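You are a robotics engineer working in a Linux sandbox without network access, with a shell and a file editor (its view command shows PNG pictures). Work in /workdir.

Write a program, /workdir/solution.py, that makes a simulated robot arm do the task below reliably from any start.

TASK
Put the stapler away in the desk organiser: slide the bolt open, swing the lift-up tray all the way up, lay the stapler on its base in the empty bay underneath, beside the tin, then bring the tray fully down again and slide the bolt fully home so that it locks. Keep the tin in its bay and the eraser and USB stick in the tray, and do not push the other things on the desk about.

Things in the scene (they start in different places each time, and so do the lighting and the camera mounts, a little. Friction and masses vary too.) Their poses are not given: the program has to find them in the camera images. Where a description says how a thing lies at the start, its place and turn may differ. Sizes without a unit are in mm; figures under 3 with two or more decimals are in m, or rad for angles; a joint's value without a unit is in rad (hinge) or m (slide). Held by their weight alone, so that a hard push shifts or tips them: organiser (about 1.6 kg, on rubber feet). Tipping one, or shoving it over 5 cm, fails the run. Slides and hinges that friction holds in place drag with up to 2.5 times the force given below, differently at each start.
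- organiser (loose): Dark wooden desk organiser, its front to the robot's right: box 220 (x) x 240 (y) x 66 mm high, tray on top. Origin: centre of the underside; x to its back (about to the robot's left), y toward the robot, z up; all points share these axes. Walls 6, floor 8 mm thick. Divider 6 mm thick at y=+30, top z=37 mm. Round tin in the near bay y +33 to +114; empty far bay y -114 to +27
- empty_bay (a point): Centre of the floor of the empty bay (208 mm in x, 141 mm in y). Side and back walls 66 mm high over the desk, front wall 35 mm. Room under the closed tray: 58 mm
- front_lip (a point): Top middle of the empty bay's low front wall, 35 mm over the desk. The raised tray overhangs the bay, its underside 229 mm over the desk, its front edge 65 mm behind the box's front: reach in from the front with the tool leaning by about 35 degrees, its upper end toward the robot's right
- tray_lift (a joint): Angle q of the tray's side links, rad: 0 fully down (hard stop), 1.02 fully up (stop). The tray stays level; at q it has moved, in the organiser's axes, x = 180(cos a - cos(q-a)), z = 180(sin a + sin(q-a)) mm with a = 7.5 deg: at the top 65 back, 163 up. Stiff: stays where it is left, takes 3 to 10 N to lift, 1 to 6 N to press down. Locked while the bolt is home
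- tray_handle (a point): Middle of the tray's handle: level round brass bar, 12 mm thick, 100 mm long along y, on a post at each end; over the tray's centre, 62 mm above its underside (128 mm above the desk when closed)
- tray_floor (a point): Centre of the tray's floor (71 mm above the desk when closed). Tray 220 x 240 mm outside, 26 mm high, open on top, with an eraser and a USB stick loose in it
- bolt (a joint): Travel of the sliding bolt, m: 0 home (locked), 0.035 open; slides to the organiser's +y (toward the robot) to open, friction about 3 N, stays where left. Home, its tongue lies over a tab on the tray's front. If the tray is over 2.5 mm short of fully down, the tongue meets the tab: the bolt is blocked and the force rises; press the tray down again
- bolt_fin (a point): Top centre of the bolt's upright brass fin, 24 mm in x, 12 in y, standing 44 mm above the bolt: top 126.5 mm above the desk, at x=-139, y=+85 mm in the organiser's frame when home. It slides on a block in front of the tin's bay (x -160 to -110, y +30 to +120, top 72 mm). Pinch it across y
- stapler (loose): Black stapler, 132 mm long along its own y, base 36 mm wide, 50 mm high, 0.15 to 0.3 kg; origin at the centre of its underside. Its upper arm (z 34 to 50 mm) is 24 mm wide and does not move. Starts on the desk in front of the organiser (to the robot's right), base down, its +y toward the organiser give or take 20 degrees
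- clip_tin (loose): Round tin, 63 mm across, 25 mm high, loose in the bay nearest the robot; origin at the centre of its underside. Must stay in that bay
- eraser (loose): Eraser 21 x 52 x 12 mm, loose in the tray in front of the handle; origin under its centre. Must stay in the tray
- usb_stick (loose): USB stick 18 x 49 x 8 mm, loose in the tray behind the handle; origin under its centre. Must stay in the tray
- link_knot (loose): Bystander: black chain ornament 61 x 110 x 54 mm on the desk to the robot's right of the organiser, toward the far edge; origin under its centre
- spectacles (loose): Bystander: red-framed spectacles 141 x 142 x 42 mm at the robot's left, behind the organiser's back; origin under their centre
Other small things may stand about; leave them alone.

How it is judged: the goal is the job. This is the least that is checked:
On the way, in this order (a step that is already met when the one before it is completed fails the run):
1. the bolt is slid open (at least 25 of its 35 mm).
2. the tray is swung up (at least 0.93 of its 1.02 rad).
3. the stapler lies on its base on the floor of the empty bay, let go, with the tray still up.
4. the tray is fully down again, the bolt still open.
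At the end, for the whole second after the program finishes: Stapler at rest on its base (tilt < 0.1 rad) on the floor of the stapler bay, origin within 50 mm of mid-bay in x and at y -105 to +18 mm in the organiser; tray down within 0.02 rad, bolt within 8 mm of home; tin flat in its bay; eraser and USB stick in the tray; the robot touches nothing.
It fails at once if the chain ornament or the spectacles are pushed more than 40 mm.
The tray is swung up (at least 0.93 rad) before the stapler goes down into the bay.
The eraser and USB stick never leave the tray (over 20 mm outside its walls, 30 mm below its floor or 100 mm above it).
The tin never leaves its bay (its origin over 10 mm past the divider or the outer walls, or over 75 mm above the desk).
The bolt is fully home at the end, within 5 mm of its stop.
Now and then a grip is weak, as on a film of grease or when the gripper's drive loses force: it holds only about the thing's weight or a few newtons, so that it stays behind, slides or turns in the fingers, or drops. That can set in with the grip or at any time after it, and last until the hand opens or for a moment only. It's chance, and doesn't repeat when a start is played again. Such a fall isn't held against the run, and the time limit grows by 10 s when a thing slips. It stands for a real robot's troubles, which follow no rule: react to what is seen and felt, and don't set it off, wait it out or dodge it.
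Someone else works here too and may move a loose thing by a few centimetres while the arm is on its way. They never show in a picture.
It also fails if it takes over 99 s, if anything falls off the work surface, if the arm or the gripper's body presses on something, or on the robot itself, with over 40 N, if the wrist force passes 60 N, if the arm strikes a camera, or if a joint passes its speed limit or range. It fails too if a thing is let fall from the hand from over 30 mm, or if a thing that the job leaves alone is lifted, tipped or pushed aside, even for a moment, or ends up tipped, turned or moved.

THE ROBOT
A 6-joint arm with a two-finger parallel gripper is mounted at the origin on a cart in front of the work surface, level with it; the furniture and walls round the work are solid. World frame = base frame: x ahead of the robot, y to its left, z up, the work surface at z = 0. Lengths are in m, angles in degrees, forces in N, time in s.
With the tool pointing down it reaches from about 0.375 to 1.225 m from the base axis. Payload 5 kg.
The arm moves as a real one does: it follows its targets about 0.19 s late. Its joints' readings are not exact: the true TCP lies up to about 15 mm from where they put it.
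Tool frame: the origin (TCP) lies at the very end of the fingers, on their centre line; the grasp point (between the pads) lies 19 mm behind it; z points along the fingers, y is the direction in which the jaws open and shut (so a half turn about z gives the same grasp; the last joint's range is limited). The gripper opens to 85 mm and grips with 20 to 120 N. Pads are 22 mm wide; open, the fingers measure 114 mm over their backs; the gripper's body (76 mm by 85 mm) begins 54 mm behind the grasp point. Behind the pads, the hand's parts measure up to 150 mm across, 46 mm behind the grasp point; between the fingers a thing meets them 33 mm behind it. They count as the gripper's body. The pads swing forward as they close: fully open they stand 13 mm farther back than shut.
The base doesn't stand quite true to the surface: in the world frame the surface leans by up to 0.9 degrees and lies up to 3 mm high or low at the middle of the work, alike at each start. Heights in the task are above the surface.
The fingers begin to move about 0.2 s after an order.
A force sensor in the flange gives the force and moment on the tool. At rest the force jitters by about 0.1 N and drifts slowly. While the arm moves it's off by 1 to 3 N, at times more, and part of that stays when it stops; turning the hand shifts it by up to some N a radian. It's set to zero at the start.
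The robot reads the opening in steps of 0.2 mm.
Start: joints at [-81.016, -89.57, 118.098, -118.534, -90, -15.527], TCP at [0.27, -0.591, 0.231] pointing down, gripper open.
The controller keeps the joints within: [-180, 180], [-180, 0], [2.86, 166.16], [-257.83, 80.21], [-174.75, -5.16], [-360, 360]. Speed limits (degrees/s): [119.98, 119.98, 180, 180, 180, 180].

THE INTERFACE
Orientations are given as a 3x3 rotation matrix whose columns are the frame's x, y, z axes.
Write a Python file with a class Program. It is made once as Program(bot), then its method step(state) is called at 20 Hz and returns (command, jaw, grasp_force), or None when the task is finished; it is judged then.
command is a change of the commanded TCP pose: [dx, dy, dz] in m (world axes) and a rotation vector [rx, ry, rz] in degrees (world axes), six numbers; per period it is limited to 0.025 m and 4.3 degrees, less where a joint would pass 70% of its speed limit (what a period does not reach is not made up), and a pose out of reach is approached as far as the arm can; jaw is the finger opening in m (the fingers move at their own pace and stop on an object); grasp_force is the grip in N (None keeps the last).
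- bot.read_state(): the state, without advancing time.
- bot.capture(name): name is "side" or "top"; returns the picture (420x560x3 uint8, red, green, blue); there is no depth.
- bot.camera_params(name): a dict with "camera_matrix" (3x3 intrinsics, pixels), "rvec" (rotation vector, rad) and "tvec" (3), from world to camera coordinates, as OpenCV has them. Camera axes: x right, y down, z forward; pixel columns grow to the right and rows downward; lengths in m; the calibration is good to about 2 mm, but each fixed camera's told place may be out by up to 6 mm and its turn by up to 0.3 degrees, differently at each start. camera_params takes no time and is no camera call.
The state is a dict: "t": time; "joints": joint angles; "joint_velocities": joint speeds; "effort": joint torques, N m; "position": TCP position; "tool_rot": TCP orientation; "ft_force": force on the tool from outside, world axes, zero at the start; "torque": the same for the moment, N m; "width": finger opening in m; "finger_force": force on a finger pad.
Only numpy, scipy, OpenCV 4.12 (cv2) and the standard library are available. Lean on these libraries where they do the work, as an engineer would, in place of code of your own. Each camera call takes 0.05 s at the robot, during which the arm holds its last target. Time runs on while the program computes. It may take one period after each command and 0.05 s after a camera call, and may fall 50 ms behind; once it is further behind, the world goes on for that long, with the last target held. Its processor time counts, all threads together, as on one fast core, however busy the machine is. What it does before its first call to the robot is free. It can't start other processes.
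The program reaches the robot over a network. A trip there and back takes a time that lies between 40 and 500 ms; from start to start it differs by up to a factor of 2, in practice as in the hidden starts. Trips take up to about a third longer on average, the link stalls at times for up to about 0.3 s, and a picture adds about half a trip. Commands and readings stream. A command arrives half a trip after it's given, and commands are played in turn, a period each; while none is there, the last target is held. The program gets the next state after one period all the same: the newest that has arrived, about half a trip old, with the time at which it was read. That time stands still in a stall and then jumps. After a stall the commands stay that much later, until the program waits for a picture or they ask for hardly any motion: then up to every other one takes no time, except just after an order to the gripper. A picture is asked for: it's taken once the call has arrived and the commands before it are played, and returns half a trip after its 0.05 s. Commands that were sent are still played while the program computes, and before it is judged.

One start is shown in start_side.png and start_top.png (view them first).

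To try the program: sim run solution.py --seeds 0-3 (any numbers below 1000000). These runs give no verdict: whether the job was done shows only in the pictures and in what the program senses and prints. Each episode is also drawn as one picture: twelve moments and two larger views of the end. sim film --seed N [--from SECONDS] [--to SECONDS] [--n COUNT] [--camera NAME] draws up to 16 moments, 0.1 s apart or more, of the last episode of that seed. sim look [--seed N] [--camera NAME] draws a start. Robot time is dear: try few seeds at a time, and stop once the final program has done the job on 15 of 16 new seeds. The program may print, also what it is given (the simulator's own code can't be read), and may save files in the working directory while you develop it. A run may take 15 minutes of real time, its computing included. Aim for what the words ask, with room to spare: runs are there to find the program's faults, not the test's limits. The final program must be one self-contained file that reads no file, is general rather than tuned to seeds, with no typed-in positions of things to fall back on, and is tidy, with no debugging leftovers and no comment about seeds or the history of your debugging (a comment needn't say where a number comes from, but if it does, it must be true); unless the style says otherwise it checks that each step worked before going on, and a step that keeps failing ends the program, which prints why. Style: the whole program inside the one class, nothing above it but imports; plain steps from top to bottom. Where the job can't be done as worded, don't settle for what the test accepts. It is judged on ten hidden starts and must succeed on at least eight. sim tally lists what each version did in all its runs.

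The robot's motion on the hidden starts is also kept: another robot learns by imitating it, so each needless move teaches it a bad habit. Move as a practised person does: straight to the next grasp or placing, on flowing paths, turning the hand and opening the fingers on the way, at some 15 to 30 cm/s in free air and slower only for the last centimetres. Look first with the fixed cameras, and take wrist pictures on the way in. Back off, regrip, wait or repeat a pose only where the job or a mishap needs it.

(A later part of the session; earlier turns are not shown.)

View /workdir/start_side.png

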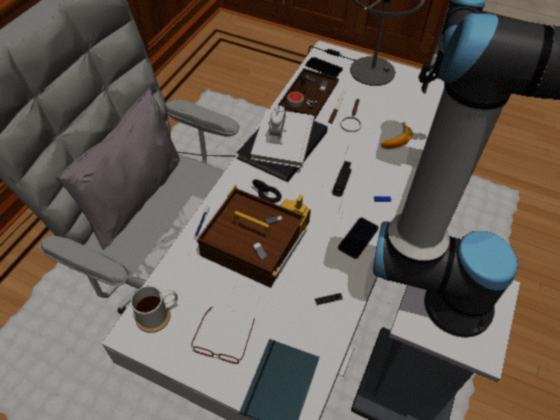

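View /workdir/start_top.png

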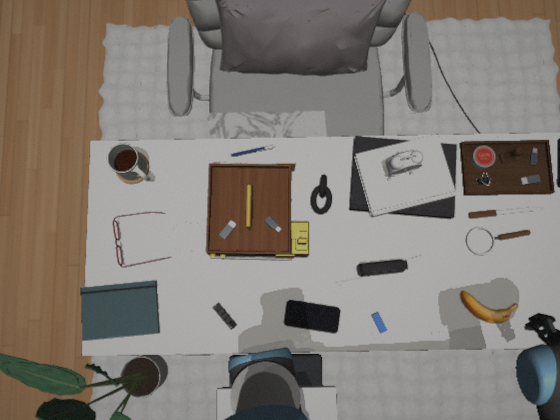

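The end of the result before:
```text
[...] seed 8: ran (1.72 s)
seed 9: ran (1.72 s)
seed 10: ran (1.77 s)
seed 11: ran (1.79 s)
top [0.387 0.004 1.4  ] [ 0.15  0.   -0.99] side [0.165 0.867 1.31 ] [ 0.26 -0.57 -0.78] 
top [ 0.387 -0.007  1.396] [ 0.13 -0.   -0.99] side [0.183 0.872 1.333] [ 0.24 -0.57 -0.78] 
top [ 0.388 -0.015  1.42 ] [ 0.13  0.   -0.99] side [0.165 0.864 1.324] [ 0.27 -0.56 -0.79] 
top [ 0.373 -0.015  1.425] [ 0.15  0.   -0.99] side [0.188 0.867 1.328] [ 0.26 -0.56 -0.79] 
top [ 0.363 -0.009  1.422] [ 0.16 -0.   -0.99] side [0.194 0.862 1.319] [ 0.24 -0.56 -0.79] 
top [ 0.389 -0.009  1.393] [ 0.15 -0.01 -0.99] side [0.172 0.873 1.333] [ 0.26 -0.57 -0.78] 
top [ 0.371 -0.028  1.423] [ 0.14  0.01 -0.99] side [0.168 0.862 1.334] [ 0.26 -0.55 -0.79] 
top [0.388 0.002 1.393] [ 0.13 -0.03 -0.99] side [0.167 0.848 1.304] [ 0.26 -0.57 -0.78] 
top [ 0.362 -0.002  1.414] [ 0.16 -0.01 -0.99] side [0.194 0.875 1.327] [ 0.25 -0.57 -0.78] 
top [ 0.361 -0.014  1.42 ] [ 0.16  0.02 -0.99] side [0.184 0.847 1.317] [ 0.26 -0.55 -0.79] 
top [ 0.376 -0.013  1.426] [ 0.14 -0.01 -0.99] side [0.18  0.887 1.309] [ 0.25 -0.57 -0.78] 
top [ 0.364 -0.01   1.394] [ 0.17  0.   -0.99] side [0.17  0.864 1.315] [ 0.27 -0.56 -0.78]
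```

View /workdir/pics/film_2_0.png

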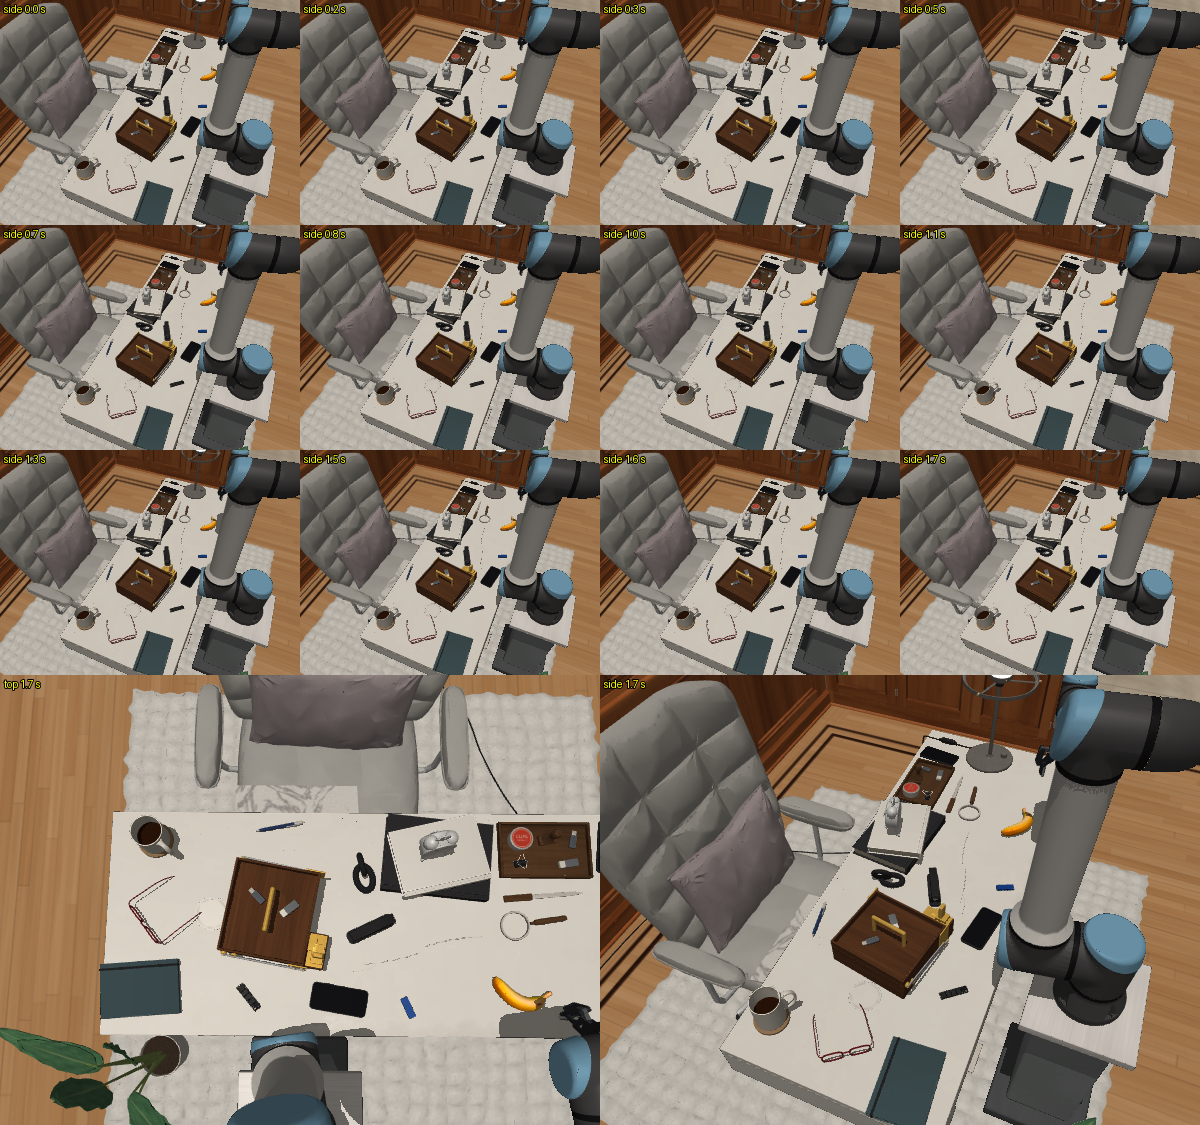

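```bash
cd /workdir; python3 -c "
import pickle,glob,cv2,numpy as np
fs=sorted(glob.glob('data/p_*'))
rows=[]
for c,sl in (('top',np.s_[125:305,170:420]),('side',np.s_[150:330,170:420])):
  ims=[];ch=[]
  for f in fs:
    d=pickle.load(open(f,'rb')); a=d[c][sl]
    ims.append(cv2.resize(a[...,::-1],None,fx=2,fy=2,interpolation=cv2.INTER_CUBIC))
  cv2.imwrite(f'pics/{c[0]}.png',np.vstack([np.hstack(ims[i:i+3]) for i in (0,3,6,9)]))
"
```

View /workdir/pics/s.png

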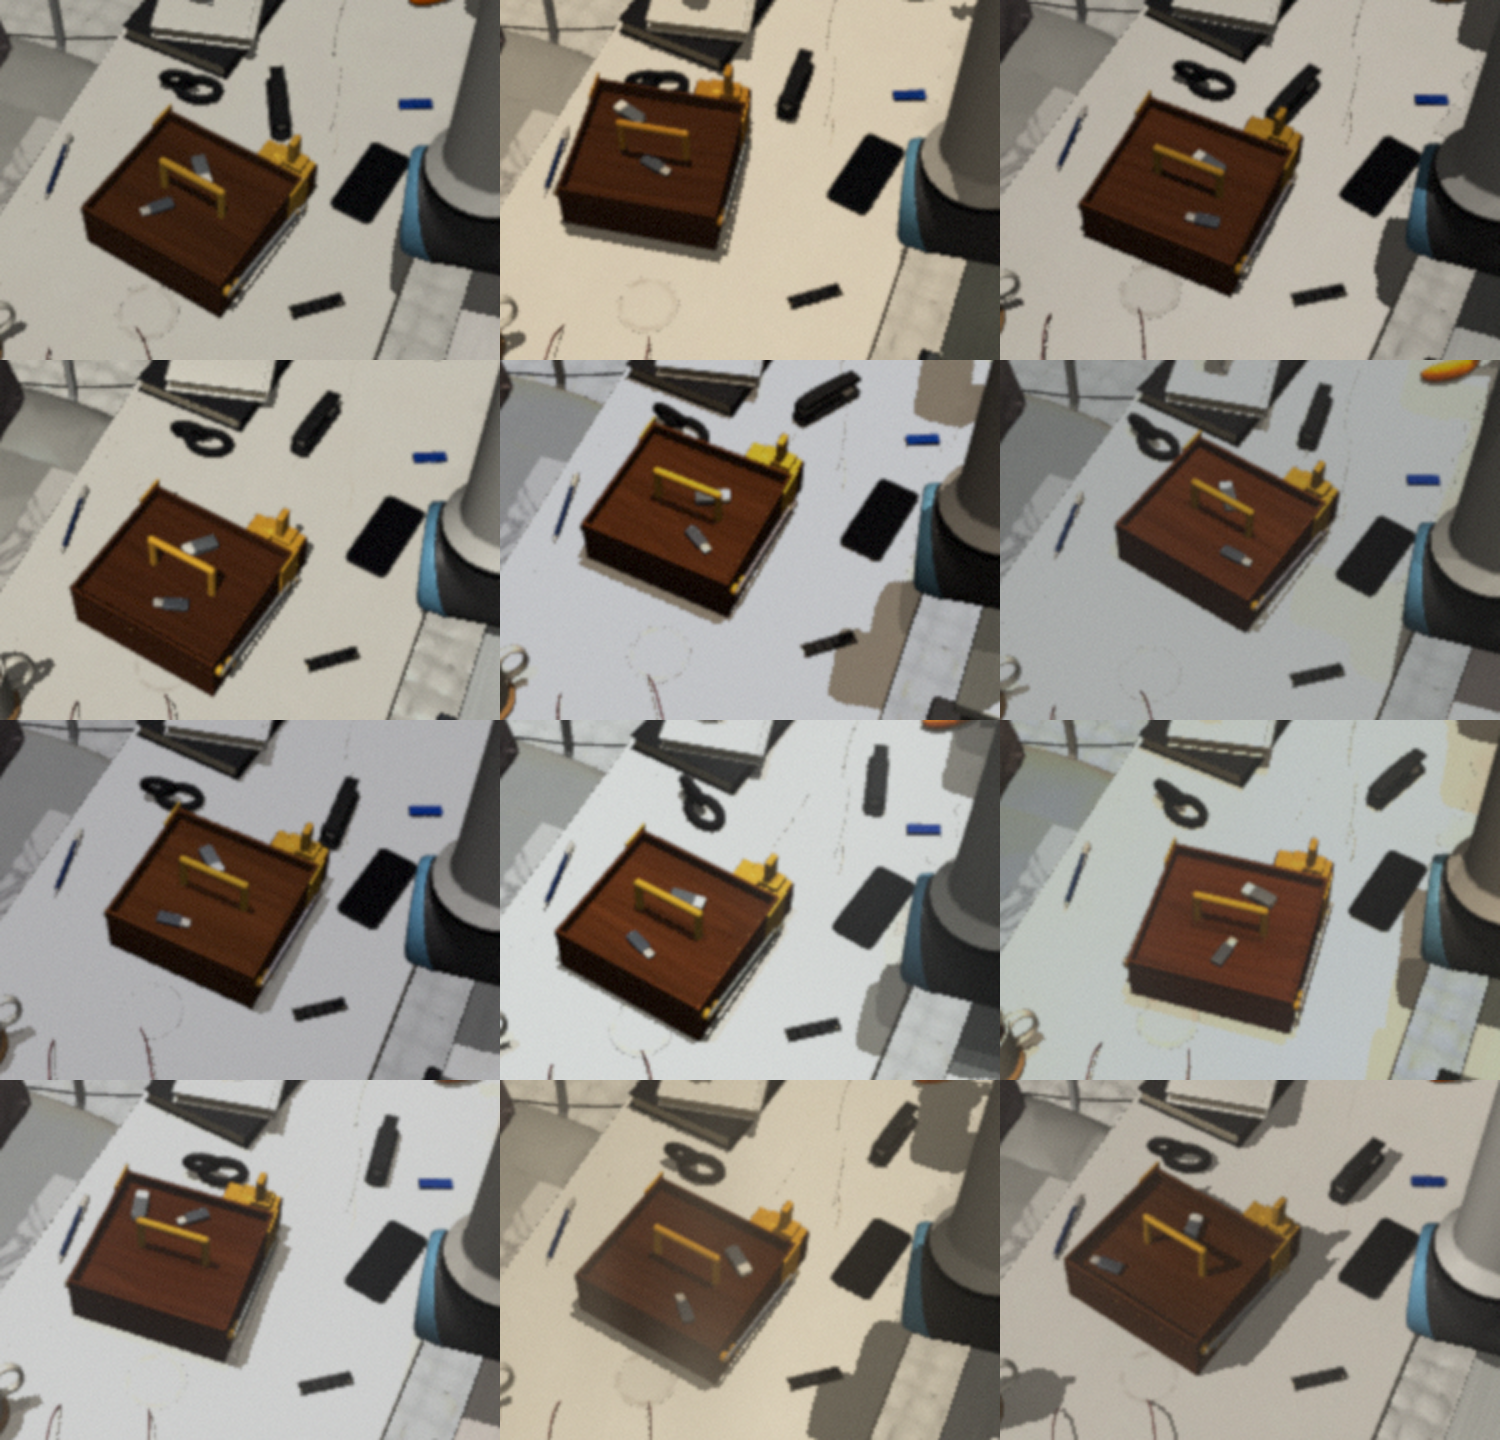

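```bash
cd /workdir; cat > dev/feat.py <<'E'
import pickle,glob,cv2,numpy as np
fs=sorted(glob.glob('data/p_*'))
def proj(p,X):
    return cv2.projectPoints(np.asarray(X,float).reshape(-1,3),p['rvec'],p['tvec'],p['camera_matrix'],None)[0].reshape(-1,2)
g=np.array([[x,y,0] for x in np.linspace(.33,.8,40) for y in np.linspace(-.4,.4,60)])
for c,sl in (('top',np.s_[125:305,170:420]),('side',np.s_[150:330,170:420])):
  ims=[]
  for f in fs:
    d=pickle.load(open(f,'rb')); a=cv2.GaussianBlur(d[c].astype(np.float32),(0,0),.6)
    u=proj(d[c+'_p'],g).round().astype(int); v=a[u[:,1],u[:,0]]; o=np.argsort(v.sum(1)); n=len(o)
    w=np.median(v[o[int(.55*n):int(.9*n)]],0); b=np.median(v[o[:int(.03*n)]],0)
    print(c,w,b)
    N=((a-b)/(w-b))[sl]
    F=[N[...,2],(N[...,0]-N[...,2])*3,(N[...,1]-N[...,2])*3]
    ims.append(np.hstack([np.clip(x,0,1)*255 for x in F]))
  cv2.imwrite(f'pics/{c[0]}.png',np.vstack([np.hstack(ims[i:i+2]) for i in range(0,12,2)]))
E
python3 dev/feat.py
```

View /workdir/pics/t.png

```text
top [190.40346 187.4967  179.40884] [27.066355 25.823977 25.763176]
top [188.82034 182.70714 168.06999] [28.731281 24.92849  24.578335]
top [187.60327 184.75342 179.8389 ] [30.85887  27.891035 29.764025]
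top [195.3013  195.59932 185.22096] [24.226357 23.834242 22.427238]
top [178.15779 184.08414 191.89102] [30.292885 28.053654 30.04125 ]
top [182.98444 188.30908 191.85944] [34.12993  29.102518 30.455387]
top [160.89731 161.691   163.55658] [51.06152  50.637054 50.34484 ]
top [164.35733 166.39337 167.42484] [22.730785 22.829311 25.110188]
top [181.57779 190.01367 200.90344] [30.84767  28.580444 29.184135]
top [181.8653  184.45439 185.24402] [25.120451 24.79987  26.331055]
top [197.97922 191.68909 181.84752] [56.68132  54.889984 53.724083]
top [187.03084 183.48924 176.82434] [27.954613 26.21216  24.83599 ]
side [184.68866 180.5255  168.36395] [19.24448  11.401393  8.407335]
side [213.32953 200.38995 176.0813 ] [16.68001   10.850306   6.3036695]
side [187.69476 181.42195 169.85513] [10.621735  8.819057  8.338959]
side [195.4144  191.03676 177.84567] [10.635594 10.009269 10.325052]
side [192.97343 194.61258 197.57571] [16.641167   8.272671   4.3957605]
side [168.30142 171.11087 170.2283 ] [32.00884  28.55494  26.907057]
side [174.72458 174.92035 177.23439] [13.567028  9.621107  7.300132]
side [211.16792 214.34955 212.84335] [22.265228  11.756634   6.3604684]
side [188.63991 194.58801 191.53148] [45.734253 38.570618 34.034477]
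side [204.27681 205.2833  204.4693 ] [41.92923  35.18004  32.075596]
side [207.43225 196.47363 173.01363] [55.156452 46.899597 39.17061 ]
side [184.85399 178.14163 165.87164] [40.590828 37.10488  33.7073  ]
[ WARN:0@0.216] global loadsave.cpp:1063 imwrite_ Unsupported depth image for selected encoder is fallbacked to CV_8U.
```

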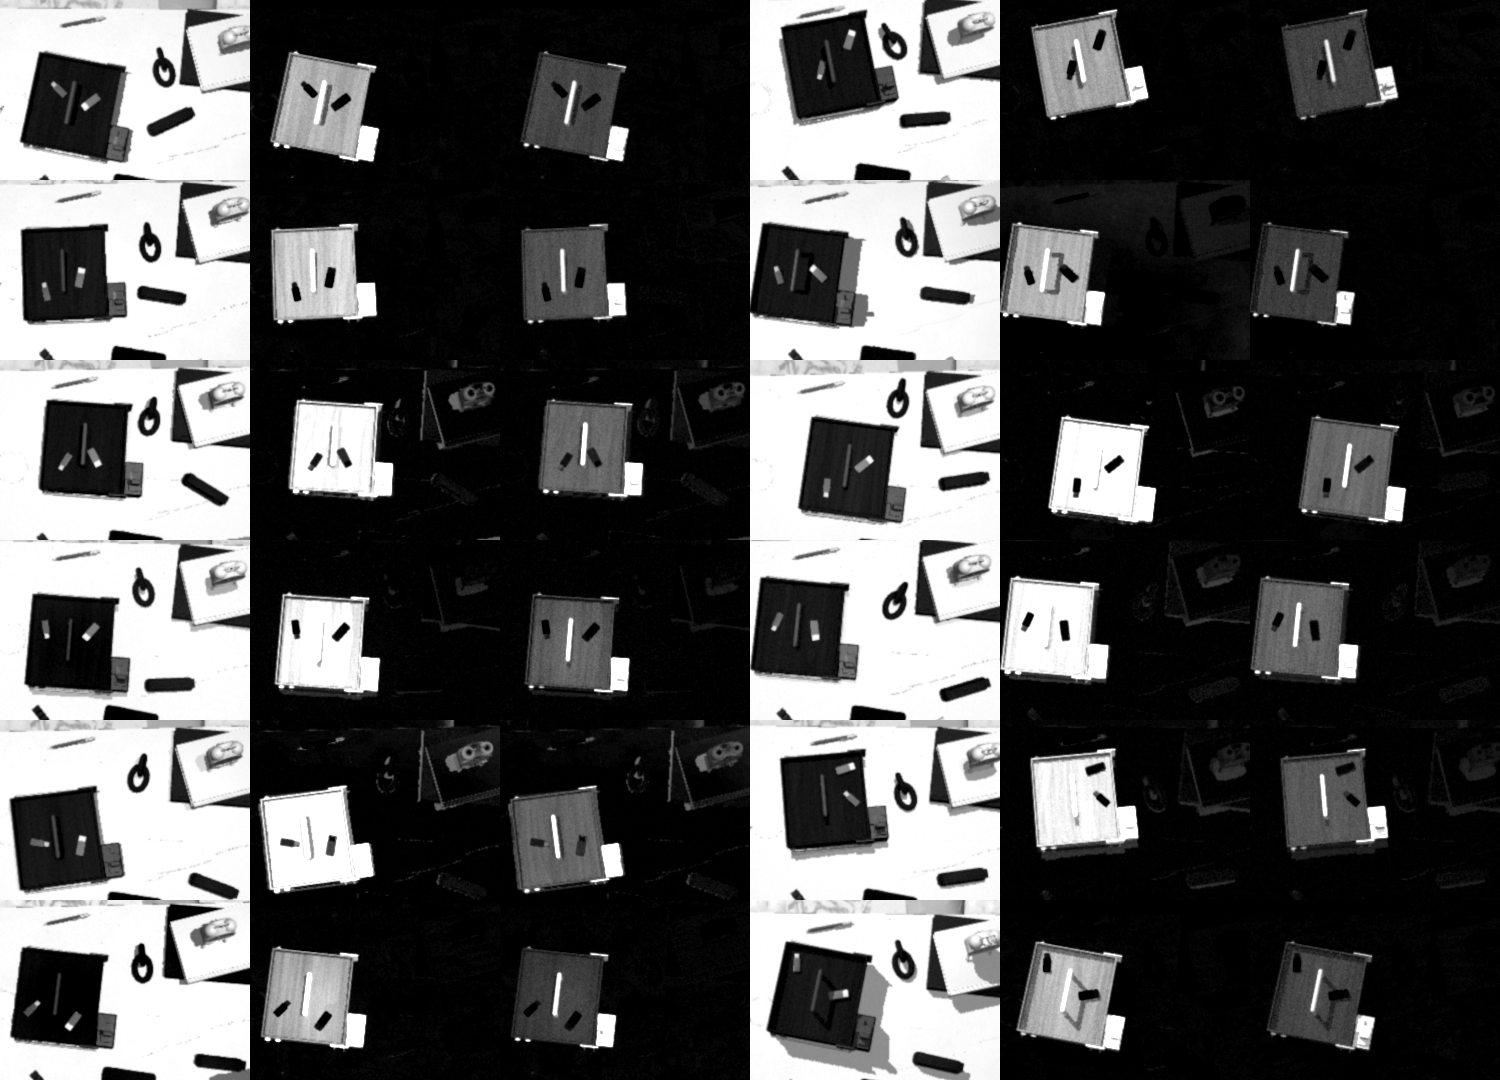

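```bash
cd /workdir; cat > dev/vis.py <<'E'
import itertools, cv2, numpy as np
from scipy.spatial.transform import Rotation
def box(x,y,z): return np.array(list(itertools.product(x,y,z)),float)/1000
def rz(a): return Rotation.from_euler('z',a).as_matrix()
def project(v,X):
    q=(np.asarray(X)@v['R'].T+v['t'])@v['K'].T
    return q[...,:2]/q[...,2:]
def ray(v,u):
    d=v['R'].T@np.linalg.solve(v['K'],[u[0],u[1],1]); return -v['R'].T@v['t'],d/np.linalg.norm(d)
def onplane(v,u,z):
    o,d=ray(v,u); return o+d*(z-o[2])/d[2]
def view(img,p):
    v={'K':p['camera_matrix'],'R':cv2.Rodrigues(p['rvec'])[0],'t':np.array(p['tvec']),'img':img}
    g=np.array([[x,y,0] for x in np.linspace(.33,.8,30) for y in np.linspace(-.4,.4,40)])
    a=img.astype(np.float32)
    u=project(v,g).round().astype(int); s=a[u[:,1],u[:,0]]; s=s[np.argsort(s.sum(1))]; n=len(s)
    w=np.median(s[int(.6*n):int(.9*n)],0); b=np.median(s[:int(.03*n)],0).min()
    N=(a-b)/(w-b); r,g,bl=N[...,0],N[...,1],N[...,2]
    v['N']=N
    v['wood']=np.clip((r-bl)/.15,0,1)
    v['brass']=np.clip((g-bl-.1)/.25,0,1)
    v['dark']=np.clip((.7-bl)/.6,0,1)
    v['black']=np.clip((.7-N.max(2))/.6,0,1)*(1-v['wood'])
    return v
def render(v,solids,c,size):
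    m=np.zeros((size[1]*4,size[0]*4),np.uint8)
    for s in solids:
        u=(project(v,s)-c+.5)*4-.5
        cv2.fillConvexPoly(m,cv2.convexHull((u*16).round().astype(np.int32)),255,cv2.LINE_8,4)
    return cv2.resize(m,tuple(size),interpolation=cv2.INTER_AREA).astype(np.float32)/255
def match(v,parts,p,R,reach):
    tot=0;norm=0
    for feat,solids in parts:
        S=[s@R.T+p for s in solids]
        u=project(v,np.vstack(S)); c=np.floor(u.min(0)).astype(int)-5; size=np.ceil(u.max(0)).astype(int)+6-c
        m=render(v,S,c,size); T=m-cv2.GaussianBlur(m,(0,0),1.5)
        ws=size+2*reach
        W=cv2.getRectSubPix(v[feat],tuple(ws),tuple(c-reach+(ws-1)/2))
        tot=tot+cv2.matchTemplate(W,T,cv2.TM_CCORR); norm+=(T*m).sum()
    tot/=norm
    j,i=np.unravel_index(tot[1:-1,1:-1].argmax(),(2*reach-1,)*2); j+=1;i+=1
    def pk(a,b,c): return np.clip(.5*(a-c)/min(a-2*b+c,-1e-9),-1,1)
    dx,dy=pk(*tot[j,i-1:i+2]),pk(*tot[j-1:j+2,i])
    sc=tot[j,i]+.25*dx*(tot[j,i+1]-tot[j,i-1])+.25*dy*(tot[j+1,i]-tot[j-1,i])
    return sc,project(v,p)+[i-reach+dx,j-reach+dy]
def locate(v,parts,p,yaw,stages):
    for reach,span,n in stages:
        ys=yaw+np.radians(np.linspace(-span,span,n))
        rs=[match(v,parts,p,rz(y),reach) for y in ys]
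        sc=np.array([r[0] for r in rs]);k=sc.argmax(); yaw=ys[k]
        if 0<k<n-1: yaw+=(ys[1]-ys[0])*.5*(sc[k-1]-sc[k+1])/(sc[k-1]-2*sc[k]+sc[k+1])
        p=onplane(v,rs[k][1],p[2])
    return p,yaw,sc[k]
BODY=[box((-110,110),(-120,120),(0,92))]
BLOCK=[box((-160,-110),(30,120),(0,72))]
FIN=[box((-151,-127),(79,91),(72,126.5))]
BAR=[box((-6,6),(-50,50),(124,132))]
ORG=[('dark',BODY+BLOCK+FIN),('brass',BAR)]
STAP=[box((-18,18),(-66,66),(0,12)),box((-12,12),(-66,66),(12,50))]
def draw(v,S,p,R,img,k,o,col=(0,255,0)):
    for s in S:
        u=(project(v,s@R.T+p)-o+.5)*k-.5
        cv2.polylines(img,[cv2.convexHull(u.round().astype(np.int32))],True,col,1)
def crop(v,p,h,k):
    o=project(v,p).round().astype(int)-h
    im=cv2.getRectSubPix(v['img'],(2*h,2*h),tuple(o+h-.5))
    return cv2.resize(np.ascontiguousarray(im[...,::-1]),None,fx=k,fy=k,interpolation=cv2.INTER_CUBIC),o
if __name__=='__main__':
    import glob,pickle,time
    A=[];B=[]
    for f in sorted(glob.glob('data/p_*')):
        d=pickle.load(open(f,'rb')); t=time.time(); T,S=[view(d[c],d[c+'_p']) for c in('top','side')]
        p,y,s=locate(T,[('wood',BODY+BLOCK)],np.array([.6,.08,0]),np.pi/2,[(70,24,7)])
        p,y,s=locate(T,ORG,p,y,[(6,4,5),(3,1,3)])
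        p2,y2,s2=locate(S,ORG,p,y,[(10,2,3),(3,1,3)])
        q,a,s3=locate(T,[('black',STAP)],np.array([.55,-.2,0]),0,[(70,48,13),(5,6,5),(3,2,3)])
        q2,a2,s4=locate(S,[('black',STAP)],q+p2-p,a,[(6,4,5),(3,2,3)])
        print((p*1e3).round(),round(np.degrees(y),1),round(s,2),((p2-p)*1e3).round(1),round(np.degrees(y2-y),1),round(s2,2),'|',(q*1e3).round(),round(np.degrees(a),1),round(s3,2),((q2-q-p2+p)*1e3).round(1),round(np.degrees(a2-a),1),round(s4,2),round(time.time()-t,2))
        for v,pp,yy,qq,aa in((T,p,y,q,a),(S,p2,y2,q2,a2)):
            im,o=crop(v,pp+[0,0,.05],75,4); draw(v,BODY+BLOCK+FIN+BAR,pp,rz(yy),im,4,o); A.append(im)
            im,o=crop(v,qq+[0,0,.02],32,6); B.append(im.copy());draw(v,STAP,qq,rz(aa),im,6,o); B.append(im)
    cv2.imwrite('pics/t.png',np.vstack([np.hstack(A[i:i+2]) for i in (0,8)]))
    cv2.imwrite('pics/s.png',np.vstack([np.hstack(B[i:i+4]) for i in (0,16,32,12)]))
E
python3 dev/vis.py
```

View /workdir/pics/t.png

View /workdir/pics/s.png

```text
[561.  80.   0.] 79.3 0.67 [-14.2   9.3   0. ] -0.4 0.5 | [ 522. -181.    0.] 24.8 0.69 [ 0.3 13.5 -0. ] -0.2 0.49 0.19
[633.  39.   0.] 99.4 0.63 [  2.2 -10.9   0. ] 1.0 0.49 | [ 490. -207.    0.] 3.0 0.65 [ 0.8 -4.8  0. ] 2.7 0.52 0.19
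[574.  88.   0.] 91.8 0.72 [ 0.3 -0.6  0. ] 0.4 0.57 | [ 517. -170.    0.] -10.4 0.66 [-0.   7.8  0. ] 4.0 0.42 0.14
[581. 134.   0.] 81.1 0.66 [-0.9  8.7  0. ] 0.3 0.56 | [ 514. -266.    0.] -9.9 0.63 [5.4 0.9 0. ] 4.9 0.47 0.21
[598.  32.   0.] 85.0 0.74 [-0.2  1.   0. ] 0.3 0.54 | [ 487. -291.    0.] -31.4 0.52 [-0.8 -6.8  0. ] 4.7 0.39 0.21
[556.  -7.   0.] 80.6 0.69 [3.1 1.6 0. ] 0.9 0.61 | [ 518. -313.    0.] 6.9 0.6 [ 1.5 12.3  0. ] 1.0 0.47 0.21
[543.  62.   0.] 87.4 0.78 [ 0.4  3.8 -0. ] -0.1 0.59 | [ 440. -204.    0.] 3.4 0.7 [-1.2 13.6 -0. ] 0.3 0.53 0.19
[585. 104.   0.] 84.2 0.71 [-2.7  3.7  0. ] 0.4 0.57 | [ 419. -330.    0.] 15.6 0.64 [-1.2 10.3  0. ] -1.0 0.37 0.19
[520.  97.   0.] 96.2 0.74 [-1.8 -9.   0. ] 0.0 0.71 | [ 388. -312.    0.] -22.5 0.54 [ -2.2 -11.7   0. ] 6.0 0.39 0.19
[621.  77.   0.] 95.7 0.7 [-11.3  10.3   0. ] 1.9 0.55 | [ 420. -290.    0.] 8.7 0.68 [ 3.1 16.5  0. ] 0.9 0.5 0.18
[569.  85.   0.] 82.3 0.75 [-3.6  9.1  0. ] 0.4 0.52 | [ 383. -344.    0.] -8.7 0.61 [ 3.4 11.5  0. ] 2.0 0.29 0.18
[588.  79.   0.] 79.8 0.64 [17.5  0.9  0. ] 0.1 0.64 | [ 415. -241.    0.] -12.6 0.63 [ 2.4 14.6  0. ] 2.8 0.39 0.19
```

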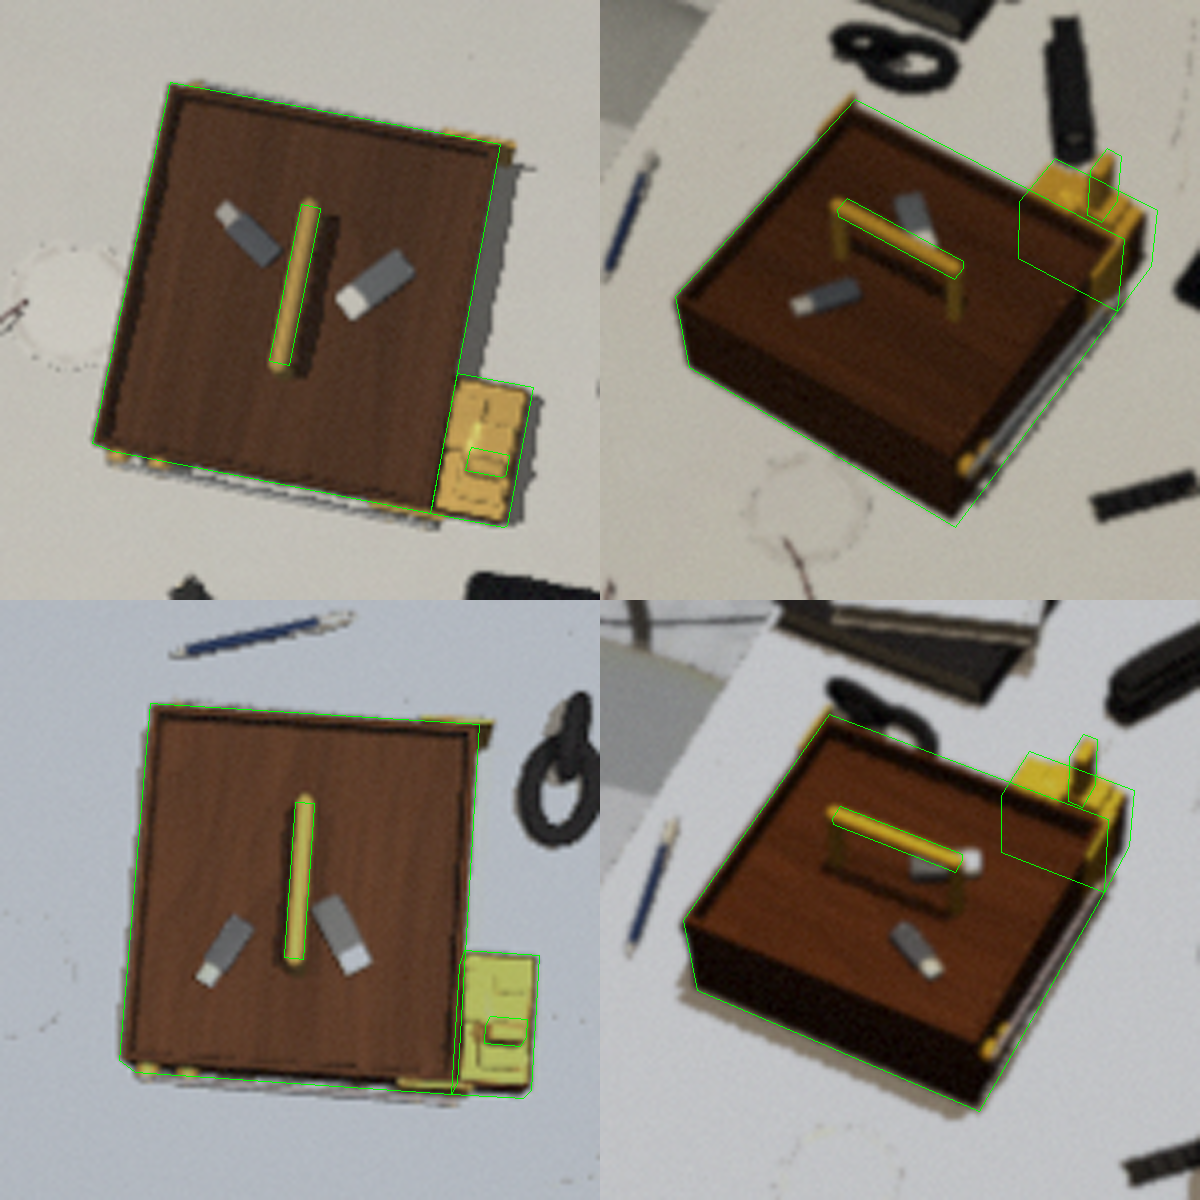

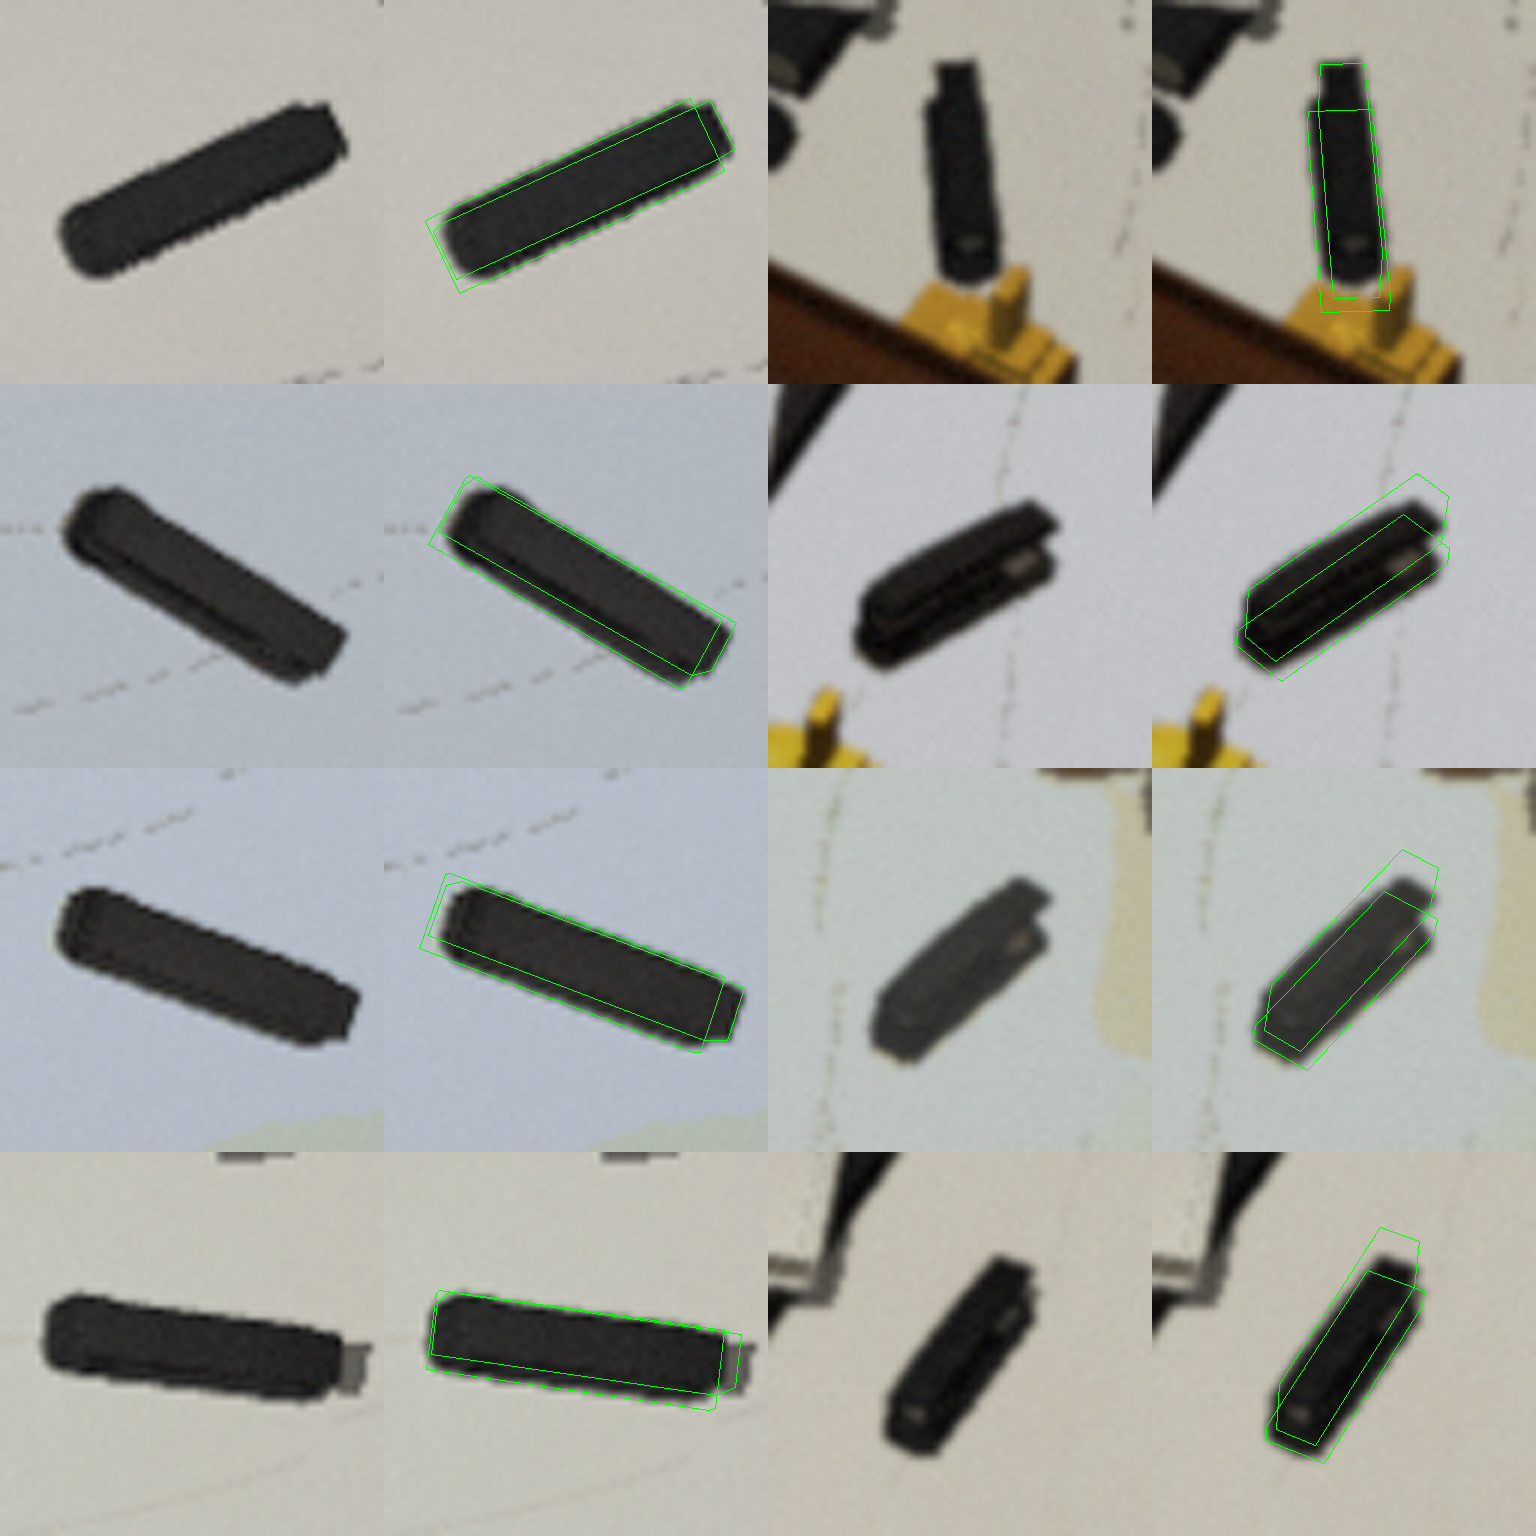

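```bash
cd /workdir; (sed '/^if __name__/,$d' dev/vis.py; cat <<'E'
import pickle,time
class Program:
    def __init__(s,bot):
        s.bot=bot; s.g=s.run(); s.jaw=.085; s.log=[]; s.shots=[]
    def step(s,st):
        s.st=st
        c=next(s.g,None)
        if c is None:
            pickle.dump((s.shots,s.log),open('data/h_%d.pkl'%time.time_ns(),'wb')); return None
        s.log.append((st,s.p.copy()))
        return c,s.jaw,None
    def go(s,p,R):
        c=np.r_[p-s.p,Rotation.from_matrix(R@s.R.T).as_rotvec(degrees=True)]; s.p,s.R=p,R; return c
    def move(s,*w):
        ts=[0];xs=[np.r_[s.p,0,0,0]];R0=s.R
        for p,R,v in w:
            x=np.r_[p,Rotation.from_matrix(R@R0.T).as_rotvec()]; d=x-xs[-1]
            ts.append(ts[-1]+max(np.linalg.norm(d[:3])/v,np.linalg.norm(d[3:])/1.3,1e-3)); xs.append(x)
        k=np.hanning(12)[1:-1];k/=k.sum()
        t=np.arange(-9,ts[-1]*20+10)/20
        X=np.array([np.convolve(np.interp(t,ts,c),k,'valid') for c in np.array(xs).T]).T
        for x in X[1:]: yield s.go(x[:3],Rotation.from_rotvec(x[3:]).as_matrix()@R0)
    def wait(s,n):
        for _ in range(n): yield np.zeros(6)
    def look(s,tag):
        d={'tag':tag}
        for c in('top','side'):
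            d[c]=s.bot.capture(c);d[c+'_p']=s.bot.camera_params(c);d[c+'_s']=s.bot.read_state()
            print(tag,c,d[c+'_s']['t'],((d[c+'_s']['position']-s.p)*1e3).round(2),d[c+'_s']['ft_force'].round(1),d[c+'_s']['joints'].round(),d[c+'_s']['width'])
        s.shots.append(d); return d
    def run(s):
        s.p=s.st['position'];s.R=s.st['tool_rot']
        d=s.look('start');T=view(d['top'],d['top_p'])
        p,y,_=locate(T,[('wood',BODY+BLOCK)],np.array([.6,.08,0]),np.pi/2,[(70,24,7)])
        p,y,_=locate(T,ORG,p,y,[(6,4,5),(3,1,3)])
        q,a,_=locate(T,[('black',STAP)],np.array([.55,-.2,0]),0,[(70,48,13),(5,6,5),(3,2,3)])
        O=rz(y);D=np.diag([-1.,1,-1]);s.jaw=.06
        yield from s.move((p+O@[-.139,.085,0]+[0,-.2,.2],O@D,.28))
        yield from s.wait(4); s.look('way')
        yield from s.move((p+O@[-.139,.085,.165],O@D,.28))
        yield from s.wait(4); s.look('fin')
        yield from s.move((p+O@[0,0,.175],O@rz(np.pi/2)@D,.28))
        yield from s.wait(4); s.look('handle')
        S=rz(a+np.pi/2)@Rotation.from_euler('y',-35,degrees=True).as_matrix()@D
        yield from s.move((q+[0,0,.2],S,.28),(q+[0,0,.026]-S[:,2]*.07,S,.2))
        yield from s.wait(4); s.look('stapler')
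E
) > dev/hover.py; sim run dev/hover.py --seeds 0-2
cat > dev/show.py <<'E'
import sys;sys.path.insert(0,'dev')
from vis import *
import glob,pickle
rows=[]
for f in sorted(glob.glob('data/h_*'))[:2]:
    sh,log=pickle.load(open(f,'rb'))
    for c in('top','side'):
        r=[]
        for d in sh[1:]:
            v=view(d[c],d[c+'_p']);st=d[c+'_s']
            im,o=crop(v,st['position']-st['tool_rot'][:,2]*.04,50,4)
            u=((project(v,st['position'])-o+.5)*4).astype(int);cv2.circle(im,tuple(u),3,(0,0,255),-1);r.append(im)
        rows.append(np.hstack(r))
cv2.imwrite('pics/t.png',np.vstack(rows))
E
python3 dev/show.py
```

View /workdir/pics/t.png

```text
seed 0: ran (10.46 s, 0.05 s of it while the program computed)
  peaks (forces smoothed over 0.04 s; joint_speed as a share of its limit): {'wrist_N': 1.53, 'joint_speed': 0.34}
  printed:
    start top 0.1083 [ 0.   -0.01  0.  ] [-0.1  0.2 -0. ] [ -81.  -90.  118. -119.  -90.  -16.] 0.08533
    start side 0.2583 [-0.  0.  0.] [-0.1  0.2  0. ] [ -81.  -90.  118. -119.  -90.  -16.] 0.08533
    way top 2.5583 [-0.16 -0.32  0.04] [ 4.8 -2.9 -0.3] [ -48. -102.  133. -121.  -90.   53.] 0.06003
    way side 2.7 [-0.03 -0.07  0.01] [ 4.9 -2.7 -0.7] [ -48. -102.  133. -121.  -90.   53.] 0.06003
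    fin top 4.25 [ 0.   -0.41  0.07] [ 5.1 -2.7 -0.2] [ -28. -107.  140. -123.  -90.   73.] 0.06003
    fin side 4.3917 [ 0.01 -0.09  0.02] [ 4.9 -3.  -0.7] [ -28. -107.  140. -123.  -90.   73.] 0.06003
    handle top 6.4417 [-0.11 -0.12 -0.02] [-8.6 -2.3 -0.3] [ -10.  -95.  130. -125.  -90.    1.] 0.06003
    handle side 6.5917 [-0.02 -0.02 -0.01] [-8.5 -2.3 -0.3] [ -10.  -95.  130. -125.  -90.    1.] 0.06003
    stapler top 8.9833 [-0.04  0.09  0.23] [-0.3 -0.8  4.9] [-45. -74. 117. -99. -79.  16.] 0.06003
    stapler side 9.125 [-0.01  0.02  0.05] [-0.2 -0.5  4.9] [-45. -74. 117. -99. -79.  16.] 0.06003
seed 1: ran (11.51 s, 0.06 s of it while the program computed)
  peaks (forces smoothed over 0.04 s; joint_speed as a share of its limit): {'wrist_N': 1.23, 'joint_speed': 0.34}
  printed:
    start top 0.15 [-0.01 -0.    0.  ] [ 0.1 -0.1 -0. ] [ -81.  -90.  118. -119.  -90.  -16.] 0.08533
    start side 0.35 [-0.   -0.    0.01] [-0.1  0.2  0.3] [ -81.  -90.  118. -119.  -90.  -16.] 0.08533
    way top 2.7667 [-0.25 -0.23  0.03] [-1.7 -0.5 -0.1] [ -44.  -88.  120. -122.  -90.   36.] 0.06003
    way side 2.9667 [-0.03 -0.03  0.01] [-1.8 -0.4 -0.2] [ -44.  -88.  120. -122.  -90.   37.] 0.06003
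    fin top 4.5833 [-0.01 -0.29  0.05] [-1.1 -1.   0. ] [ -28.  -92.  129. -126.  -90.   52.] 0.06003
    fin side 4.7833 [-0.01 -0.03 -0.  ] [-1.2 -0.8 -0.4] [ -28.  -92.  129. -126.  -90.   52.] 0.06003
    handle top 6.8917 [-0.05 -0.12 -0.01] [ 2.   7.2 -0. ] [ -12.  -88.  123. -125.  -90.  -22.] 0.06003
    handle side 7.0917 [-0.01 -0.01 -0.  ] [ 2.5  7.3 -0. ] [ -12.  -88.  123. -125.  -90.  -22.] 0.06003
    stapler top 9.95 [-0.02  0.09  0.21] [-2.6 -2.4 -4.3] [ -55.  -79.  124. -104.  -72.   27.] 0.06003
    stapler side 10.1583 [0.   0.01 0.02] [-2.2 -2.7 -4.2] [ -55.  -79.  124. -104.  -72.   27.] 0.06003
seed 2: ran (11.26 s)
  peaks (forces smoothed over 0.04 s; joint_speed as a share of its limit): {'wrist_N': 1.43, 'joint_speed': 0.34}; upsets: ['stapler was moved 19 mm at 8.6 s']
  printed:
    start top 0.125 [-0.01 -0.01  0.  ] [-0.2  0.2  0.2] [ -81.  -90.  118. -119.  -90.  -16.] 0.08533
    start side 0.2833 [-0.01 -0.   -0.  ] [-0.3 -0.  -0.3] [ -81.  -90.  118. -119.  -90.  -16.] 0.08533
    way top 2.75 [-0.15 -0.29  0.02] [-0.5 -1.3  0.2] [ -42. -102.  133. -121.  -90.   57.] 0.06003
    way side 2.9083 [-0.03 -0.06  0.01] [-0.9 -1.5 -0. ] [ -42. -102.  133. -121.  -90.   57.] 0.06003
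    fin top 4.475 [-0.01 -0.37  0.06] [-0.3 -0.9  0.5] [ -20. -104.  138. -124.  -90.   79.] 0.06003
    fin side 4.6333 [-0.01 -0.06  0.01] [-0.1 -1.1  0.4] [ -20. -104.  138. -124.  -90.   79.] 0.06003
    handle top 6.7 [-0.1  -0.12 -0.01] [-0.1  1.6 -0.2] [  -4.  -92.  127. -125.  -90.    5.] 0.06003
    handle side 6.8583 [-0.02 -0.03  0.  ] [-0.1  1.8 -0. ] [  -4.  -92.  127. -125.  -90.    5.] 0.06003
    stapler top 9.7667 [0.   0.09 0.24] [-0.6 -1.  -0.8] [ -59.  -77.  122. -107.  -68.   35.] 0.06003
    stapler side 9.925 [-0.01  0.01  0.04] [-1.  -1.2 -0.9] [ -59.  -77.  122. -107.  -68.   35.] 0.06003
seed 0 drawn, picture: /workdir/pics/film_15_0.png
seed 1 drawn, picture: /workdir/pics/film_15_1.png
seed 2 drawn, picture: /workdir/pics/film_15_2.png
3 run
```

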